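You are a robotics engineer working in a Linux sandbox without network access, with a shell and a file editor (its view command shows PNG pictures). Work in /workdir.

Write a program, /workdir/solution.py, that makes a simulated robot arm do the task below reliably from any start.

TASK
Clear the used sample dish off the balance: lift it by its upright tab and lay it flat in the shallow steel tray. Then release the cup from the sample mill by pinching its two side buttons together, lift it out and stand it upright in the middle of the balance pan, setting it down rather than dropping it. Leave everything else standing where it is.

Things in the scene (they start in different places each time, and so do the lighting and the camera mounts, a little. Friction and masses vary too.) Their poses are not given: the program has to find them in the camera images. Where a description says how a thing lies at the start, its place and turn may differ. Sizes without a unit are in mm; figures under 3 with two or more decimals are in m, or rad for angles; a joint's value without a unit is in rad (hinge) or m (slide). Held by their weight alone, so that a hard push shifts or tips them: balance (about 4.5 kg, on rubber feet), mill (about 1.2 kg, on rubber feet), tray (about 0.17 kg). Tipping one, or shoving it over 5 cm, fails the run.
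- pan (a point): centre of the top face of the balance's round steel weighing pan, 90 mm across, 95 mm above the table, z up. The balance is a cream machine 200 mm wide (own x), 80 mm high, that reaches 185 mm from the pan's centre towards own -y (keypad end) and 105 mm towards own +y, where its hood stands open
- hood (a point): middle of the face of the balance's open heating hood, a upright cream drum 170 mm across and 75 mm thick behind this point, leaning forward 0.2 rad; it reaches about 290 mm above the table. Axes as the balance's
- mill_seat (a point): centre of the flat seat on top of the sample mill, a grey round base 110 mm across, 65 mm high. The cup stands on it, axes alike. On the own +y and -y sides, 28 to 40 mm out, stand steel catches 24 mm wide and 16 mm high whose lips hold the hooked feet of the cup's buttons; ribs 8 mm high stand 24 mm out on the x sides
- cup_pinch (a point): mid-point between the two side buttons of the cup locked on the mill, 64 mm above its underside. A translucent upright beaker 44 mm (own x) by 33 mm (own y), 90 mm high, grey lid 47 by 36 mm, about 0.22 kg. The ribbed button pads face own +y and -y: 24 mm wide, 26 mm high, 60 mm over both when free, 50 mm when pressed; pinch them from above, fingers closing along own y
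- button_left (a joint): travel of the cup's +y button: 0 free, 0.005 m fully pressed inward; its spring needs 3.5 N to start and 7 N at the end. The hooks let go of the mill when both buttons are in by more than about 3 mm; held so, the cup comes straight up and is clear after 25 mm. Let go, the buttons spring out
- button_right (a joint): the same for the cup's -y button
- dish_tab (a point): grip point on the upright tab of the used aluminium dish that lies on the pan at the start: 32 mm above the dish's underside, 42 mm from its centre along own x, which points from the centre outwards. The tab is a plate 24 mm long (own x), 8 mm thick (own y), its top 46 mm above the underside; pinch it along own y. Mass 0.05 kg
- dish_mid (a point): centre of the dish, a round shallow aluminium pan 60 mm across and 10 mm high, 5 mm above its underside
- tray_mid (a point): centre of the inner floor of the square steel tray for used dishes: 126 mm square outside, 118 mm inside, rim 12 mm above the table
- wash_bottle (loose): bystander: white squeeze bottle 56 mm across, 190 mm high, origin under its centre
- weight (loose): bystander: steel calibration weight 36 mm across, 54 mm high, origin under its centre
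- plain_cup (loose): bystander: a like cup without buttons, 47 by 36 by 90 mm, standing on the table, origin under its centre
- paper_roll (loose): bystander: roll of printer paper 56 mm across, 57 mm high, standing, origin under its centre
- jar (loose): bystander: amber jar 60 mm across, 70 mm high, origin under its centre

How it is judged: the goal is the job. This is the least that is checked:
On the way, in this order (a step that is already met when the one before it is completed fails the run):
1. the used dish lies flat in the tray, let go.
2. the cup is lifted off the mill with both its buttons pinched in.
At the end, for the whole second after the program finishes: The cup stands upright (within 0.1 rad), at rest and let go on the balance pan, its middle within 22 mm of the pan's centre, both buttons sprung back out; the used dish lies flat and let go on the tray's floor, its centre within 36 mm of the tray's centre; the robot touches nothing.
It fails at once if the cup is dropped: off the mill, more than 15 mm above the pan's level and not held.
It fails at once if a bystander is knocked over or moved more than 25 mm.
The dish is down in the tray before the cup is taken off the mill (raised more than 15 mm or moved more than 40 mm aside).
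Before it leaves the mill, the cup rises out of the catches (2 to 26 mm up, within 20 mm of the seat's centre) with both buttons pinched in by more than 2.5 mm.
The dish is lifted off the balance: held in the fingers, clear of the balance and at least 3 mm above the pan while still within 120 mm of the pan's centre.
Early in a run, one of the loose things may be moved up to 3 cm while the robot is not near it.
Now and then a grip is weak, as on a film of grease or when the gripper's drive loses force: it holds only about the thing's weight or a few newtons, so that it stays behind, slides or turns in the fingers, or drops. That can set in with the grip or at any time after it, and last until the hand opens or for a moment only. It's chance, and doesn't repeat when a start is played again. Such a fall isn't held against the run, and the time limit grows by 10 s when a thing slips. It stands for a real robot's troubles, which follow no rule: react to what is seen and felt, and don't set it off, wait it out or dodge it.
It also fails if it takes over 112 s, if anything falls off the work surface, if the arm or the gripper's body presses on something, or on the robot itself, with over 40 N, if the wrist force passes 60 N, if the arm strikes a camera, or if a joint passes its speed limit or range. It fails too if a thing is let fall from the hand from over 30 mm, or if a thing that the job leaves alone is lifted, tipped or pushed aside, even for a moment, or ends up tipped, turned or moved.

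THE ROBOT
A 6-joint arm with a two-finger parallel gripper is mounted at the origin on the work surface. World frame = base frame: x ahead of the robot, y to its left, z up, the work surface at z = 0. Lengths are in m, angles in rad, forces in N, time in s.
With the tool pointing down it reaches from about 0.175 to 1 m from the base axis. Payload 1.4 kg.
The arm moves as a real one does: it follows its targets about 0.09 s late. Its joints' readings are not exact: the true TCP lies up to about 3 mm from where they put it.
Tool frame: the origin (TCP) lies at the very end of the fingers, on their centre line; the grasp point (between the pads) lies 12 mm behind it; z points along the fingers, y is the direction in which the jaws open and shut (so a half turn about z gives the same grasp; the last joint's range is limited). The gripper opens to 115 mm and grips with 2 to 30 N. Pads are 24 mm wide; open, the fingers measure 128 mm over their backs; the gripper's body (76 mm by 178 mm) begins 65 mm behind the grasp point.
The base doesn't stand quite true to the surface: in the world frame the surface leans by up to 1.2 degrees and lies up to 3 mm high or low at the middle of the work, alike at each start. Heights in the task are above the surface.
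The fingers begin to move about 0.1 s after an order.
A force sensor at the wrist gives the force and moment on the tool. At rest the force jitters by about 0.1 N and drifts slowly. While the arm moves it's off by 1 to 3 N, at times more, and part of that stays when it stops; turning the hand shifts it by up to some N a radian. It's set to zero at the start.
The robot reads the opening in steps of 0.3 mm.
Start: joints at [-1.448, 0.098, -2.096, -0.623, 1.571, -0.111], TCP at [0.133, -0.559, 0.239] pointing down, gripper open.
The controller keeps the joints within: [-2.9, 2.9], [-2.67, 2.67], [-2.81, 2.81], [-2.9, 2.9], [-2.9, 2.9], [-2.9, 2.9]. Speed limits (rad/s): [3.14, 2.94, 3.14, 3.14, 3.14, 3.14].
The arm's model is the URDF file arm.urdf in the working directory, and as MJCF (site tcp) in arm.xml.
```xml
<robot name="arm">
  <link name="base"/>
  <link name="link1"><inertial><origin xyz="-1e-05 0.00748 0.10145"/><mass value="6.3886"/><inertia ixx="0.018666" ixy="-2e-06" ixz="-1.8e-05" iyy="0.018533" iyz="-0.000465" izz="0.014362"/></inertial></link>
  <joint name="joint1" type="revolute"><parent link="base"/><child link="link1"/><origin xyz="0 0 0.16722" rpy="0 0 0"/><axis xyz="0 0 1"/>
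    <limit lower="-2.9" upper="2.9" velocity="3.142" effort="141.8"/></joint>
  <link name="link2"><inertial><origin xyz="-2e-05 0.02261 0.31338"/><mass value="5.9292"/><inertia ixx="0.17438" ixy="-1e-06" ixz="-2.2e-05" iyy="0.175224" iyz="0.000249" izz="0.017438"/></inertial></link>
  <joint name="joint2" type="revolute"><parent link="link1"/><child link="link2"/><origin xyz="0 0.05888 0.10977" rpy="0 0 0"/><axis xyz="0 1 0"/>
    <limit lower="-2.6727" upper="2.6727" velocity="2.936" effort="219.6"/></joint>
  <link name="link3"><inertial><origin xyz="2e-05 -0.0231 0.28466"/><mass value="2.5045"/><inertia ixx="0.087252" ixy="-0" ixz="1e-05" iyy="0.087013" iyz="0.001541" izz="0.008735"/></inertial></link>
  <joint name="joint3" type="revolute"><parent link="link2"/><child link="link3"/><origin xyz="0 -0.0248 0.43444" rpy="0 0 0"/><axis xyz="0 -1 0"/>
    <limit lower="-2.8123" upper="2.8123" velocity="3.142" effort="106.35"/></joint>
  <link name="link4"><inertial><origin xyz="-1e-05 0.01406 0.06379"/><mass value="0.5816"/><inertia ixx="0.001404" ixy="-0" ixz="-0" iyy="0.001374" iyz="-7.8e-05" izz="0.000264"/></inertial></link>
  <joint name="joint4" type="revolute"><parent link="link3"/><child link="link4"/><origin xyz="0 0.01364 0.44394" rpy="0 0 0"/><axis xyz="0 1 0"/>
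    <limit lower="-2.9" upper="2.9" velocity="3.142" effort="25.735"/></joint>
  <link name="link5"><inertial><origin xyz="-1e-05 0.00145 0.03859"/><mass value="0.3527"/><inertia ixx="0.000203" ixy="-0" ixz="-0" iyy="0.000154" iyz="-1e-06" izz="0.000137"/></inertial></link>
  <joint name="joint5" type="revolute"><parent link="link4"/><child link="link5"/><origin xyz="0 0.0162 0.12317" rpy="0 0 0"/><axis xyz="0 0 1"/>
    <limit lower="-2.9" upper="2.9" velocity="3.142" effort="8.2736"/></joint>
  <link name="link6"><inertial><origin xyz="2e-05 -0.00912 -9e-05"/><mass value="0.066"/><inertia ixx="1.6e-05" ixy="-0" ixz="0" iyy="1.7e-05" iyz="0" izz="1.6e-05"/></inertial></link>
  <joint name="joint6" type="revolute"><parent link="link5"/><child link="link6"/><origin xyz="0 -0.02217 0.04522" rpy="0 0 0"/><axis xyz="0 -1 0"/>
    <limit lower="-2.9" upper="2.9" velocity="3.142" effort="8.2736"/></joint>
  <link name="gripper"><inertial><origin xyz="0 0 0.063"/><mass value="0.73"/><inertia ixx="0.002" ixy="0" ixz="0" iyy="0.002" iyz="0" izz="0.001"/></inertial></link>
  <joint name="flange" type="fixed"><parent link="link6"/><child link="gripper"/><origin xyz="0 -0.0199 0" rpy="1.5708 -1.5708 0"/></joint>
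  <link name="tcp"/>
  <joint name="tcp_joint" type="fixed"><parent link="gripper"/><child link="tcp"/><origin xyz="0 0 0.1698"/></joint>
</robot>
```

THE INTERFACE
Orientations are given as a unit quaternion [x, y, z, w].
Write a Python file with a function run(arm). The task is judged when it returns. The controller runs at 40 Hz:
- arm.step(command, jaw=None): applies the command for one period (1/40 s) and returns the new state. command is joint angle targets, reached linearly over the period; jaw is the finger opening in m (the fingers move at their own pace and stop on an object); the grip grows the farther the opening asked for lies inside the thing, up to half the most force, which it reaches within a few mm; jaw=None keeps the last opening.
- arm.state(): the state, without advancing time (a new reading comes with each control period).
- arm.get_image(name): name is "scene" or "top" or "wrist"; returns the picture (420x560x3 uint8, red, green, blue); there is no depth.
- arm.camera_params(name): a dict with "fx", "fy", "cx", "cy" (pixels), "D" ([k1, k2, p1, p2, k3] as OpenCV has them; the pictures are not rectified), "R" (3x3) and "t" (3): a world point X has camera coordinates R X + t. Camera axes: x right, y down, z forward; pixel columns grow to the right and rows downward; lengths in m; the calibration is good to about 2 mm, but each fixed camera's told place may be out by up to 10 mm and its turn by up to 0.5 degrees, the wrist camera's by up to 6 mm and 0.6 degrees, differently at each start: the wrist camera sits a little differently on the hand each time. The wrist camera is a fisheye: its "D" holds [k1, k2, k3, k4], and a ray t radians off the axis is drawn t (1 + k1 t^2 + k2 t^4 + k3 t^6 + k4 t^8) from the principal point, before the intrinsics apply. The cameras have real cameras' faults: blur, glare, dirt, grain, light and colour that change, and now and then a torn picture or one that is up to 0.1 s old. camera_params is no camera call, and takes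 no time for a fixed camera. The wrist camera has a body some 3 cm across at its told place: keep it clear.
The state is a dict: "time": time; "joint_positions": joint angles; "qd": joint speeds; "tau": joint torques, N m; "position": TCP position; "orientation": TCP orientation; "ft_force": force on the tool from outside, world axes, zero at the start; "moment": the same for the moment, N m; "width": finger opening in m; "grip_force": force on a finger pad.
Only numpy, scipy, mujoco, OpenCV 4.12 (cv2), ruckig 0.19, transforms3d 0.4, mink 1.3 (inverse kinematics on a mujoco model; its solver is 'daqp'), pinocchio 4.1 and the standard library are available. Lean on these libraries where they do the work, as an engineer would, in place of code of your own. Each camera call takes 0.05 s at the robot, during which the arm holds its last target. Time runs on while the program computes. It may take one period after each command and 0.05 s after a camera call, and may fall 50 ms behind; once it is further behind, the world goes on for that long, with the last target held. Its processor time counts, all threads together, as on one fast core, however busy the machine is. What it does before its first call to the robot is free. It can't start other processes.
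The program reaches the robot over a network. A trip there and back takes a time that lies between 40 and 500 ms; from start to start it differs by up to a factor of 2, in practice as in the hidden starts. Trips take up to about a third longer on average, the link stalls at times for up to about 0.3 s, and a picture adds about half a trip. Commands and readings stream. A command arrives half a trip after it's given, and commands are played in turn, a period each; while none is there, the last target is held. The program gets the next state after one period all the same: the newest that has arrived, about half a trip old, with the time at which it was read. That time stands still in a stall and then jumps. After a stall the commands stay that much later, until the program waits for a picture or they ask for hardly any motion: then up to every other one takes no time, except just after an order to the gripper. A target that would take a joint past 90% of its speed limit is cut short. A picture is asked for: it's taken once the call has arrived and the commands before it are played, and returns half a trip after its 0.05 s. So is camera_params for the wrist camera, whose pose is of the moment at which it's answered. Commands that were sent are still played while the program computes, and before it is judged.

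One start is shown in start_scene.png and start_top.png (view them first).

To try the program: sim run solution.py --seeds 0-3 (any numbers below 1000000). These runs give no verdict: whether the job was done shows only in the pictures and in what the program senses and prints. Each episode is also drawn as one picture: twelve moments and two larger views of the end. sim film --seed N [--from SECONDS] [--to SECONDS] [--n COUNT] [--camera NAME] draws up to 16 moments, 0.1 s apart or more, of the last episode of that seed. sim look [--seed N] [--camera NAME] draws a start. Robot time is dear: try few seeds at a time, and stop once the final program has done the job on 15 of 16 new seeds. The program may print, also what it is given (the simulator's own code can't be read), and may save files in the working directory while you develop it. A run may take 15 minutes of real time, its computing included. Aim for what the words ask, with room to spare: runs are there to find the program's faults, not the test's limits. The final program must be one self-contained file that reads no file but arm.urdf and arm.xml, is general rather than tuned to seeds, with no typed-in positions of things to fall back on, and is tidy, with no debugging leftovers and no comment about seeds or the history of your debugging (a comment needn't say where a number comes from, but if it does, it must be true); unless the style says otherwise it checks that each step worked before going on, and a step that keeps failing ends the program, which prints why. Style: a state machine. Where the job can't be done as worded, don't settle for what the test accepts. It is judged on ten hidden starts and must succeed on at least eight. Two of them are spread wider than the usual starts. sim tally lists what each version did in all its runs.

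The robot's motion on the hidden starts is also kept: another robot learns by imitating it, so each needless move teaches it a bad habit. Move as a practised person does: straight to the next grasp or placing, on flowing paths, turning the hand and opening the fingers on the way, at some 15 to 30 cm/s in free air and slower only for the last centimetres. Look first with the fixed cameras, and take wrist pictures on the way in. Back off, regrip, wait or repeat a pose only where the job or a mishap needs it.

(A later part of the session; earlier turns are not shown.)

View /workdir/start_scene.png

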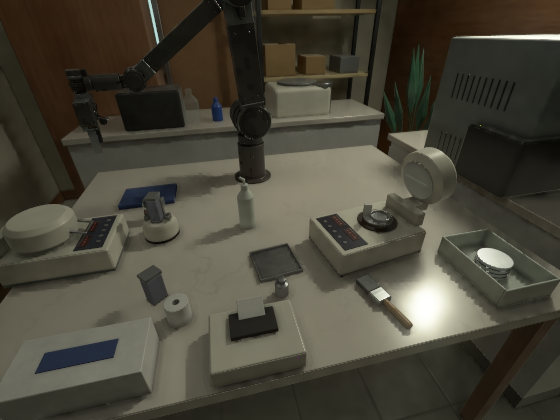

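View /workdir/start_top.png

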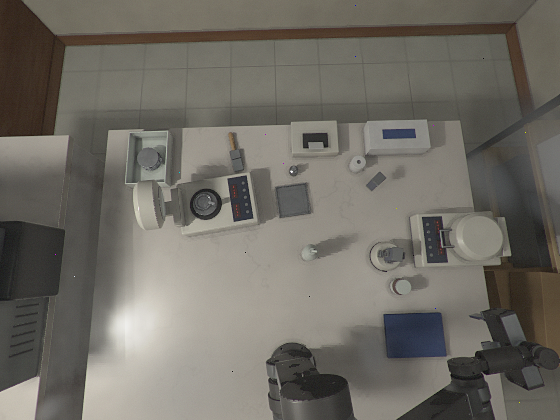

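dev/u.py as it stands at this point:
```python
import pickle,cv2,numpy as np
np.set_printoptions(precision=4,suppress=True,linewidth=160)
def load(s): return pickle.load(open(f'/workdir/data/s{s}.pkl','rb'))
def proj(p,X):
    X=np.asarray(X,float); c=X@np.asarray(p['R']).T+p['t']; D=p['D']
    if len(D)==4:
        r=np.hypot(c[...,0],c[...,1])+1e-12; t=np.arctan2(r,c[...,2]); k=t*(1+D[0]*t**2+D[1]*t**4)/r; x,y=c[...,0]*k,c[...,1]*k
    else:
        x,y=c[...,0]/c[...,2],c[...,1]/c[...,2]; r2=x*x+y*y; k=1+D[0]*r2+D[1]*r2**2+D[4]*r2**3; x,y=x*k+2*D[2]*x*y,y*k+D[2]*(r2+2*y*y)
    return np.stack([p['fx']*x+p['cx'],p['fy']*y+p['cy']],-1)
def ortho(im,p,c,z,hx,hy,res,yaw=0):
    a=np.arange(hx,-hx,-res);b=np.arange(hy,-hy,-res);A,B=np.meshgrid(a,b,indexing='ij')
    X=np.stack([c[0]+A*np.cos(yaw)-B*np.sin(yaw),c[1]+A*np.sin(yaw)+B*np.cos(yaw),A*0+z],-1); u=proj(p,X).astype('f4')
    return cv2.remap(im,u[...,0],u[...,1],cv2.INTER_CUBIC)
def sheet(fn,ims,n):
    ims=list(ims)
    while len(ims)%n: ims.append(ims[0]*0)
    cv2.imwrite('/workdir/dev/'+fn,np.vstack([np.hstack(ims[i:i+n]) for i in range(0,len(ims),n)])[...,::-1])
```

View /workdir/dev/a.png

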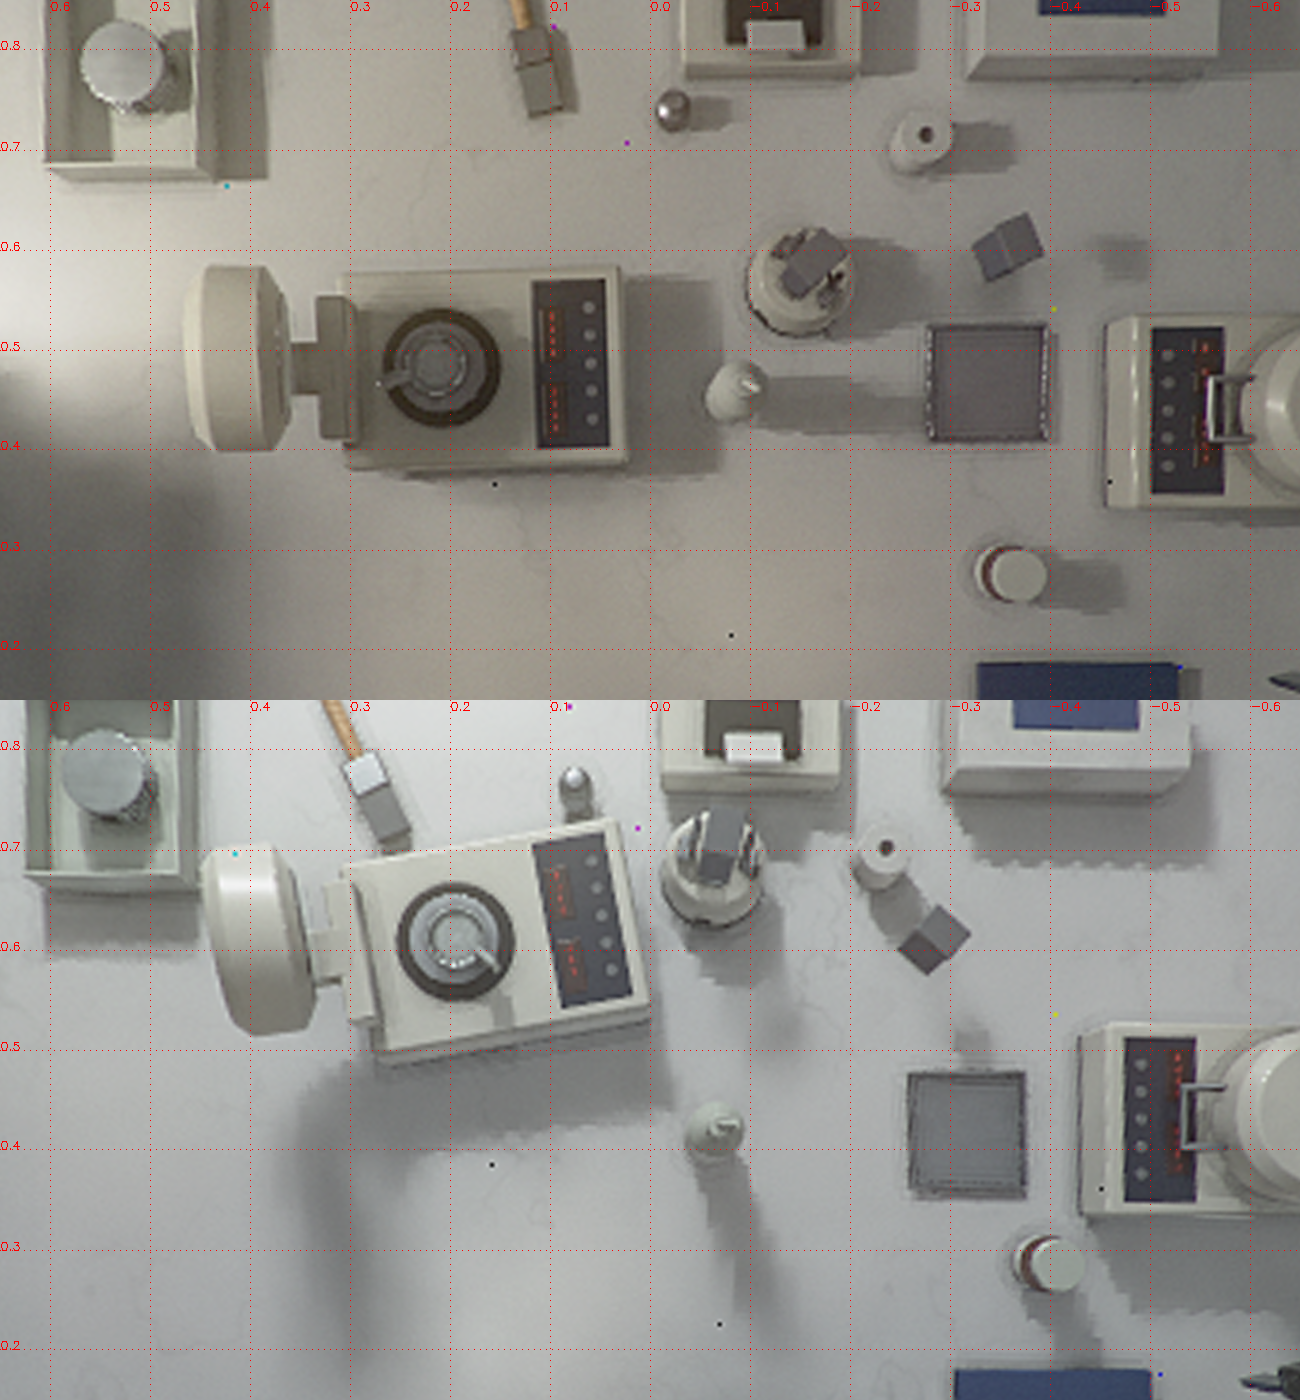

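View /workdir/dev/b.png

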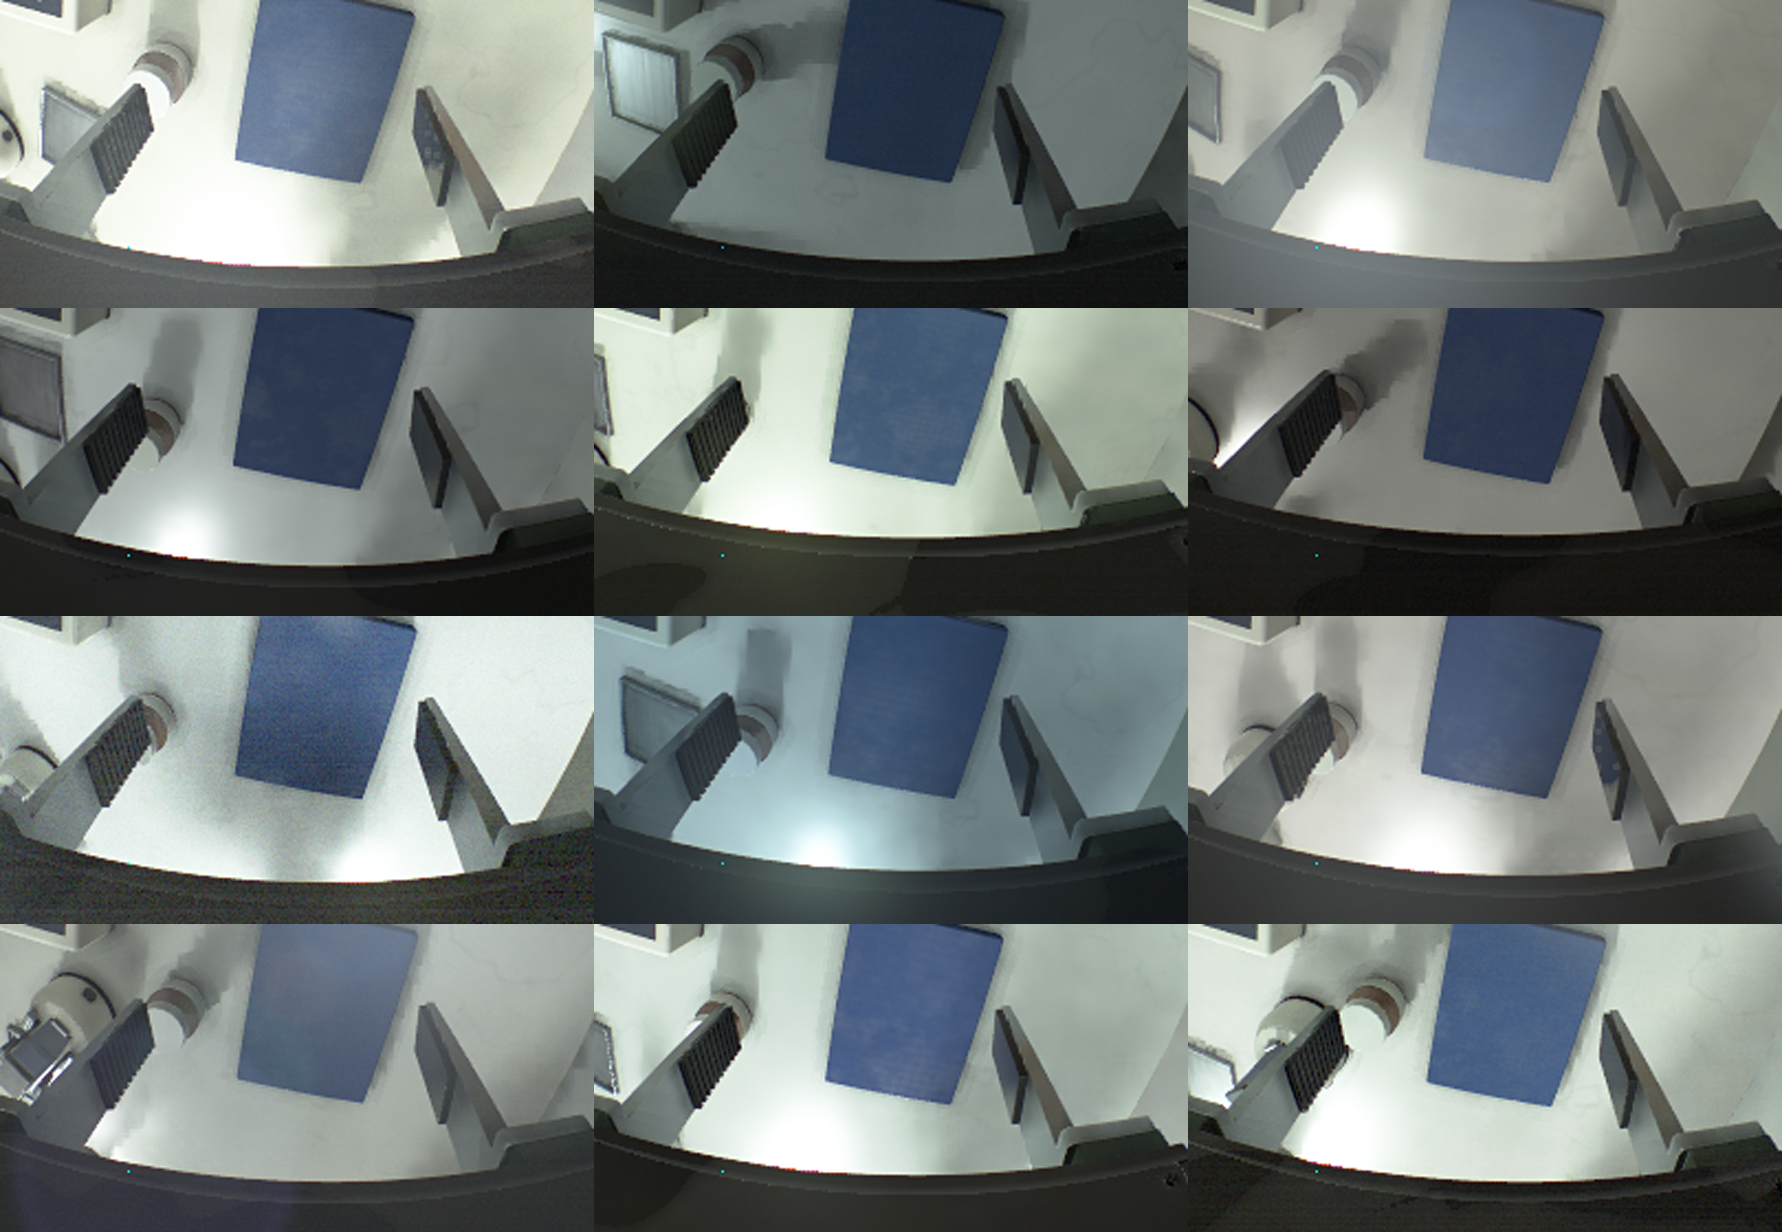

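```bash
cd /workdir; cat > dev/ex.py <<'E'
import numpy as np, pickle, time, mujoco
from scipy.spatial.transform import Rotation as Ro
m=mujoco.MjModel.from_xml_path('/workdir/arm.xml'); dd=mujoco.MjData(m)
def fk(q):
    dd.qpos[:]=q; mujoco.mj_kinematics(m,dd); mujoco.mj_comPos(m,dd); return dd.site_xpos[0].copy(),dd.site_xmat[0].reshape(3,3).copy()
def ik(q,p,R):
    q=q.copy();J=np.zeros((6,6))
    for i in range(5):
        a,B=fk(q); mujoco.mj_jacSite(m,dd,J[:3],J[3:],0)
        q+=np.linalg.solve(J,np.r_[p-a,Ro.from_matrix(R@B.T).as_rotvec()])
    return q
def Rd(y): return Ro.from_euler('z',y).as_matrix()@np.diag([1,-1,-1])
def run(arm):
    s=arm.state(); q=s['joint_positions']; p,R=fk(q); yaw=np.arctan2(R[1,0],R[0,0]); print(R,yaw)
    out=[]; log=[]
    def go(p1,y1,T,jaw=None):
        nonlocal p,yaw,q
        n=int(T*40);p1=np.array(p1)
        for i in range(1,n+1):
            u=i/n;u=u**3*(10-15*u+6*u*u); q=ik(q,p+(p1-p)*u,Rd(yaw+(y1-yaw)*u)); log.append((q,arm.step(q,jaw)))
        p,yaw=p1,y1
        for i in range(10): log.append((q,arm.step(q)))
    def pic(all=False):
        d=dict(im=arm.get_image('wrist'),p=arm.camera_params('wrist'),s=arm.state())
        if all:
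            for n in('top','scene'): d[n]=arm.get_image(n); d[n+'_p']=arm.camera_params(n)
        out.append(d)
    go([.2,-.5,.3],yaw,1);
    go([.46,-.33,.25],0,2);pic()
    go([.46,-.33,.22],0,.6);pic()
    go([.55,-.14,.25],-.75,1.5);pic()
    go([.55,-.14,.185],-.75,1,.08);pic(True)
    go([.55,-.14,.185],.8,2,.08);pic()
    go([.50,-.10,.25],-.75,2);pic()
    go([.48,.05,.25],0,1.5);pic()
    go([.46,.12,.25],1.2,1.5);pic()
    go([.44,.18,.2],0,1.5,.05);pic()
    go([.47,.22,.19],-1.3,1.5,.05);pic(True)
    go([.47,.22,.165],-1.3,1,.03);pic()
    go([.47,.22,.165],-1.3,1,.0);pic()
    pickle.dump((out,log),open('/workdir/data/ex.pkl','wb'))
E
sim run dev/ex.py --seeds 3; cd dev; python - <<'E'
from u import *
out,log=pickle.load(open('../data/ex.pkl','rb'))
sheet('a.png',[cv2.resize(d['im'][20:350,80:480],None,fx=1.5,fy=1.5,interpolation=cv2.INTER_CUBIC) for d in out],3)
from scipy.spatial.transform import Rotation as Ro
for d in out:
    R=Ro.from_quat(d['s']['orientation']).as_matrix();p=d['p']; c=-p['R'].T@p['t']
    print(R.T@(c-d['s']['position']),Ro.from_matrix(R.T@p['R'].T).as_rotvec(),d['s']['ft_force'],d['s']['width'],d['s']['position'])
E
```

View /workdir/dev/a.png

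```text
seed 3: ran (32.4 s)
  peaks (forces smoothed over 0.04 s; joint_speed as a share of its limit): {'wrist_N': 0.57, 'joint_speed': 0.53}
  printed:
    [[ 2.31675613e-01 -9.72793052e-01 -2.96212715e-04]
     [-9.72789864e-01 -2.31675617e-01  2.50791967e-03]
     [-2.50831210e-03 -2.92871100e-04 -9.99996811e-01]] -1.3369957709827551
seed 3 drawn, picture: /workdir/pics/film_27_3.png
1 run
[ 0.0837  0.0245 -0.1491] [-0.2477 -0.2472  1.5559] [-0.6625 -0.0334 -0.1054] 0.115178 [ 0.4599 -0.3301  0.25  ]
[ 0.0837  0.0245 -0.1491] [-0.2477 -0.2472  1.5559] [-0.434   0.0984 -0.2955] 0.115178 [ 0.46 -0.33  0.22]
[ 0.0837  0.0245 -0.1491] [-0.2477 -0.2472  1.5559] [-0.1783 -0.0698 -0.1847] 0.115178 [ 0.5499 -0.14    0.2499]
[ 0.0837  0.0245 -0.1491] [-0.2477 -0.2472  1.5559] [-0.2791 -0.0011  0.0451] 0.080066 [ 0.55   -0.14    0.1851]
[ 0.0837  0.0245 -0.1491] [-0.2477 -0.2472  1.5559] [-0.5086 -0.2031 -0.2419] 0.080066 [ 0.55  -0.14   0.185]
[ 0.0837  0.0245 -0.1491] [-0.2477 -0.2472  1.5559] [-0.2381 -0.0245 -0.239 ] 0.080066 [ 0.5    -0.1     0.2502]
[ 0.0837  0.0245 -0.1491] [-0.2477 -0.2472  1.5559] [-0.2251 -0.0701 -0.1079] 0.080066 [0.48   0.05   0.2499]
[ 0.0837  0.0245 -0.1491] [-0.2477 -0.2472  1.5559] [-0.4684 -0.4286 -0.0961] 0.080066 [0.46   0.12   0.2501]
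[ 0.0837  0.0245 -0.1491] [-0.2477 -0.2472  1.5559] [-0.1975  0.0866 -0.0091] 0.050008000000000004 [0.4399 0.1801 0.2   ]
[ 0.0837  0.0245 -0.1491] [-0.2477 -0.2473  1.5559] [-0.0495 -0.0539 -0.1885] 0.050008000000000004 [0.4699 0.22   0.1897]
[ 0.0837  0.0245 -0.1491] [-0.2477 -0.2472  1.5559] [ 0.0323  0.0917 -0.1491] 0.030058 [0.47   0.22   0.1649]
[ 0.0837  0.0245 -0.1491] [-0.2477 -0.2472  1.5559] [0.1649 0.0305 0.074 ] 0.000532 [0.47  0.22  0.165]
```

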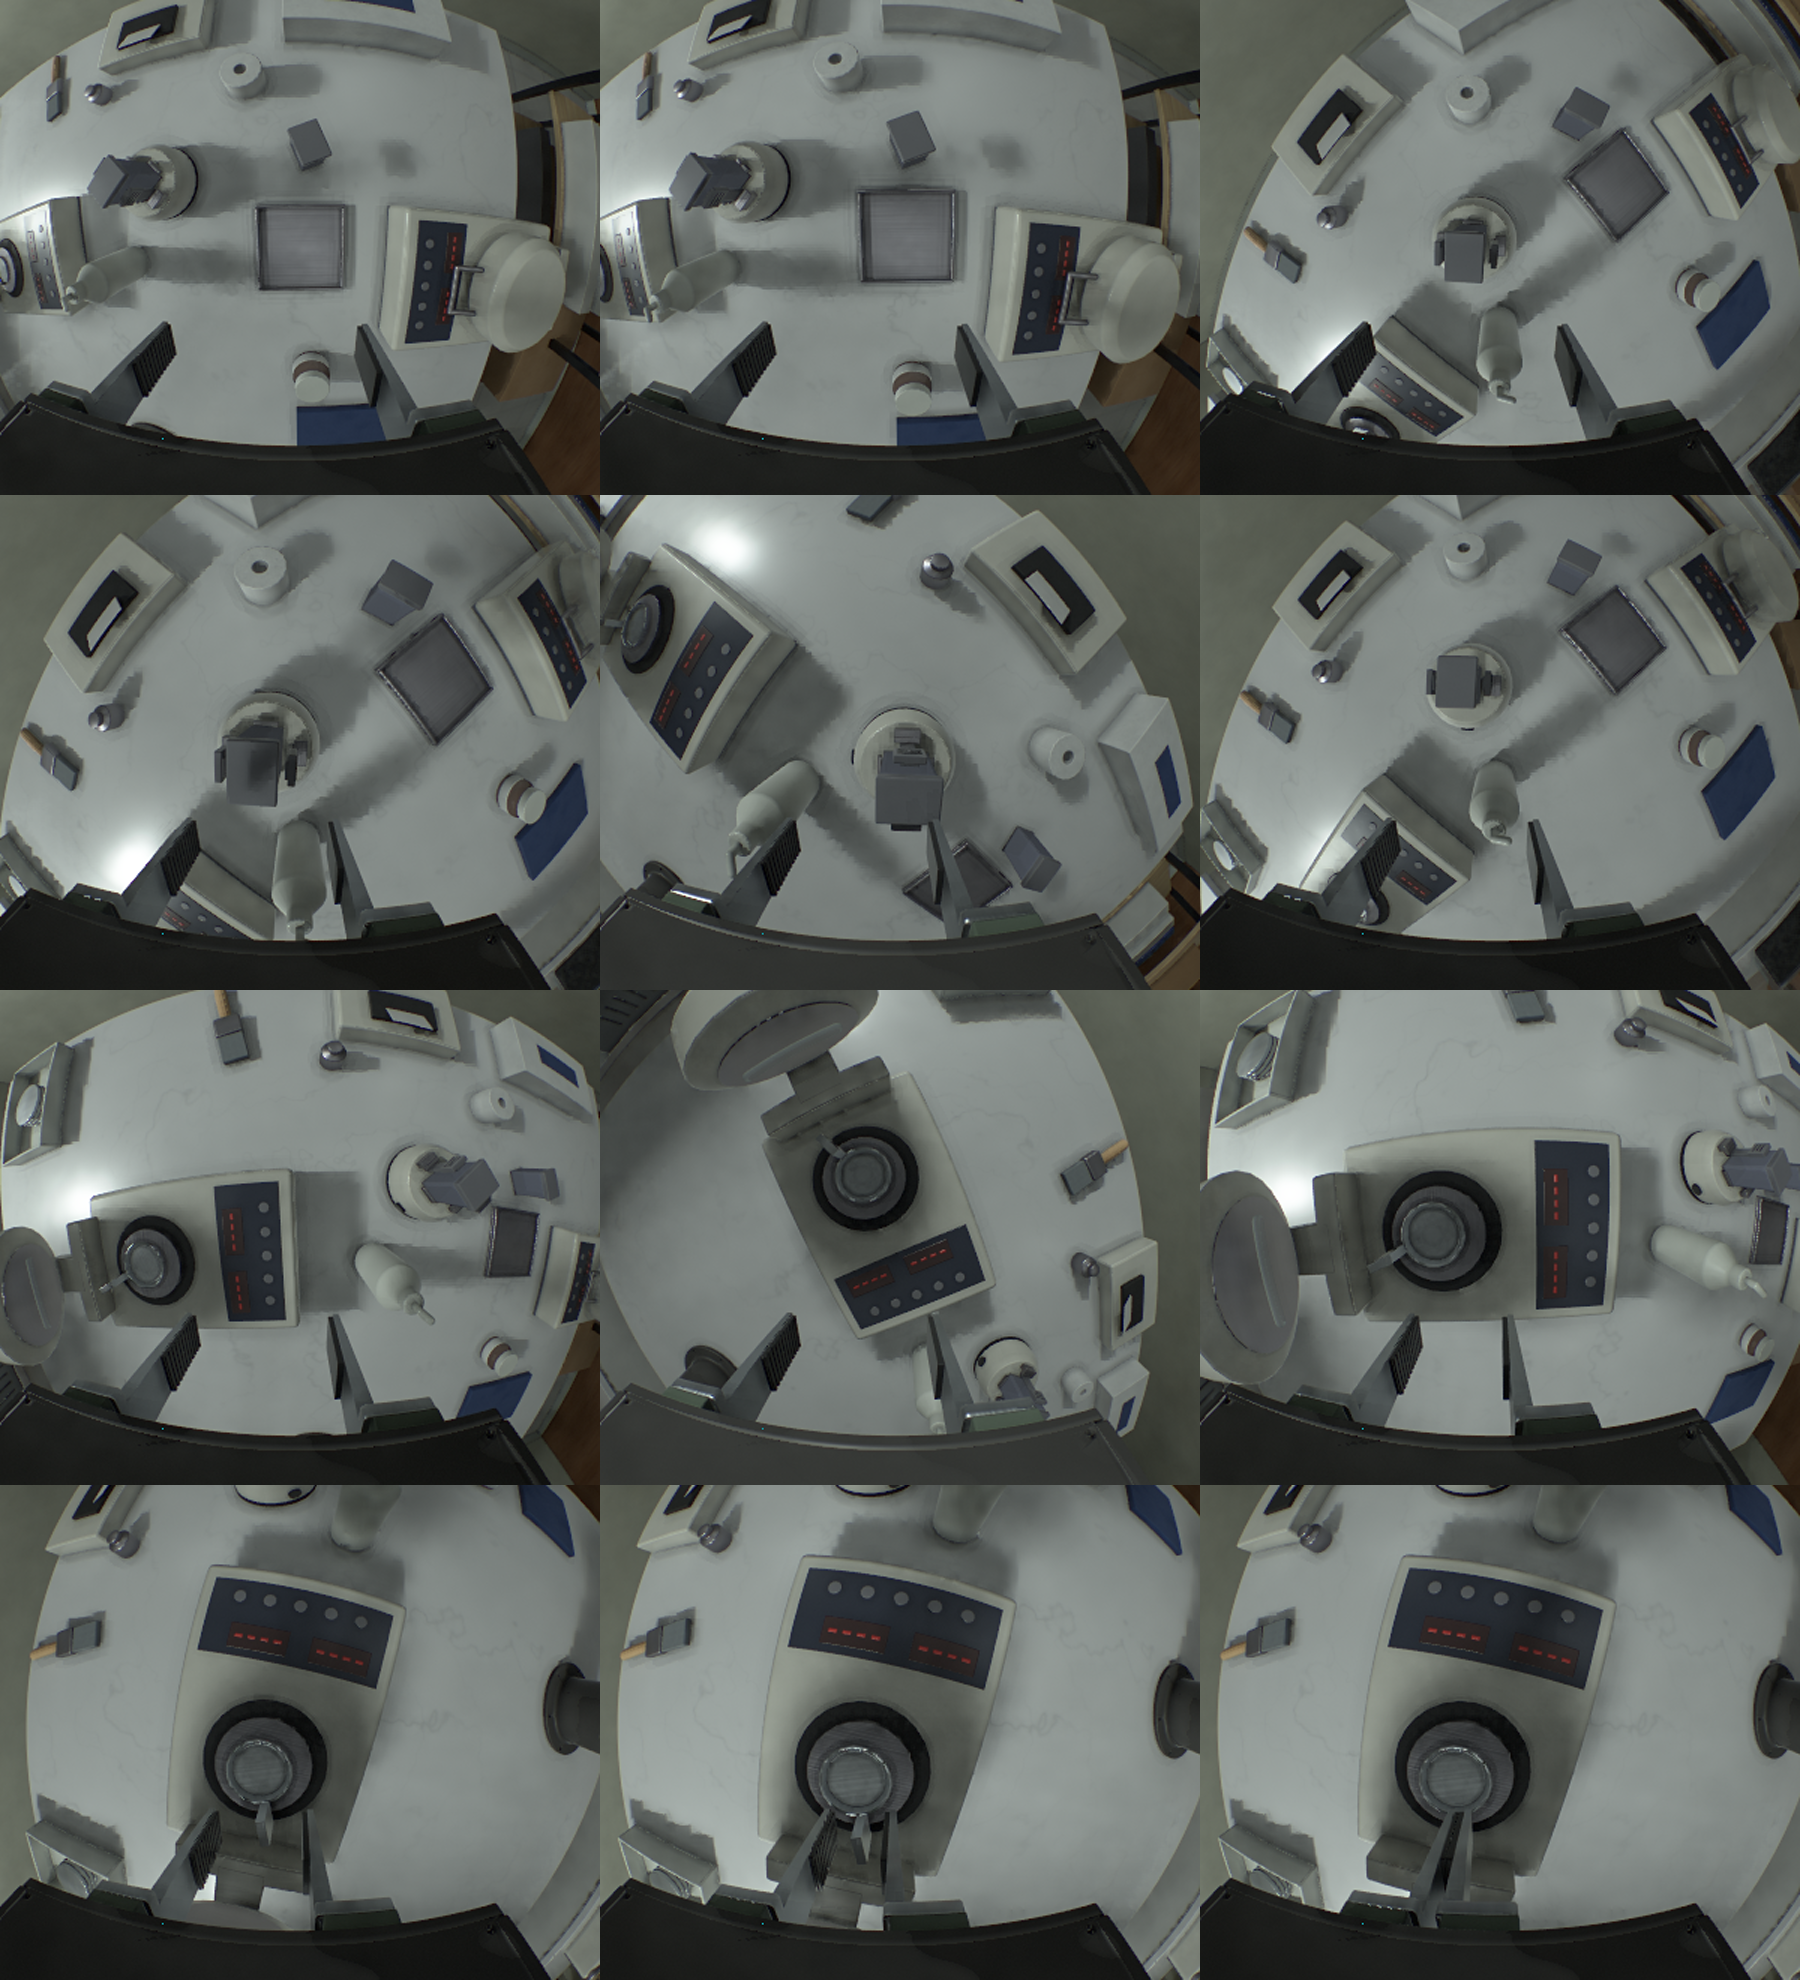

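```bash
cd /workdir/dev; python - <<'E'
from u import *
out,log=pickle.load(open('../data/ex.pkl','rb'))
def g(o): return np.clip((o/255.)**.7*330,0,255).astype('u1')
def z(i,x,y,h=50): return g(cv2.resize(out[i]['im'][y-h:y+h,x-h:x+h],(600,600),interpolation=cv2.INTER_CUBIC))
sheet('a.png',[z(2,260,185),z(3,255,190),z(4,285,200),z(0,175,140),z(7,255,140),z(8,240,180),z(9,255,215),z(10,250,225),z(6,180,200)],3)
ims=[]
for i in (7,9):
  for zz in (.08,):
    o=g(ortho(out[i]['im'],out[i]['p'],(.483,.208),zz,.12,.22,.0004)); o[::25,::25]=(255,0,0);o[300,::3]=(0,255,0);o[::3,550]=(0,255,0);ims.append(o)
sheet('b.png',ims,1)
E
```

View /workdir/dev/a.png

View /workdir/dev/b.png

View /workdir/pics/film_27_3.png

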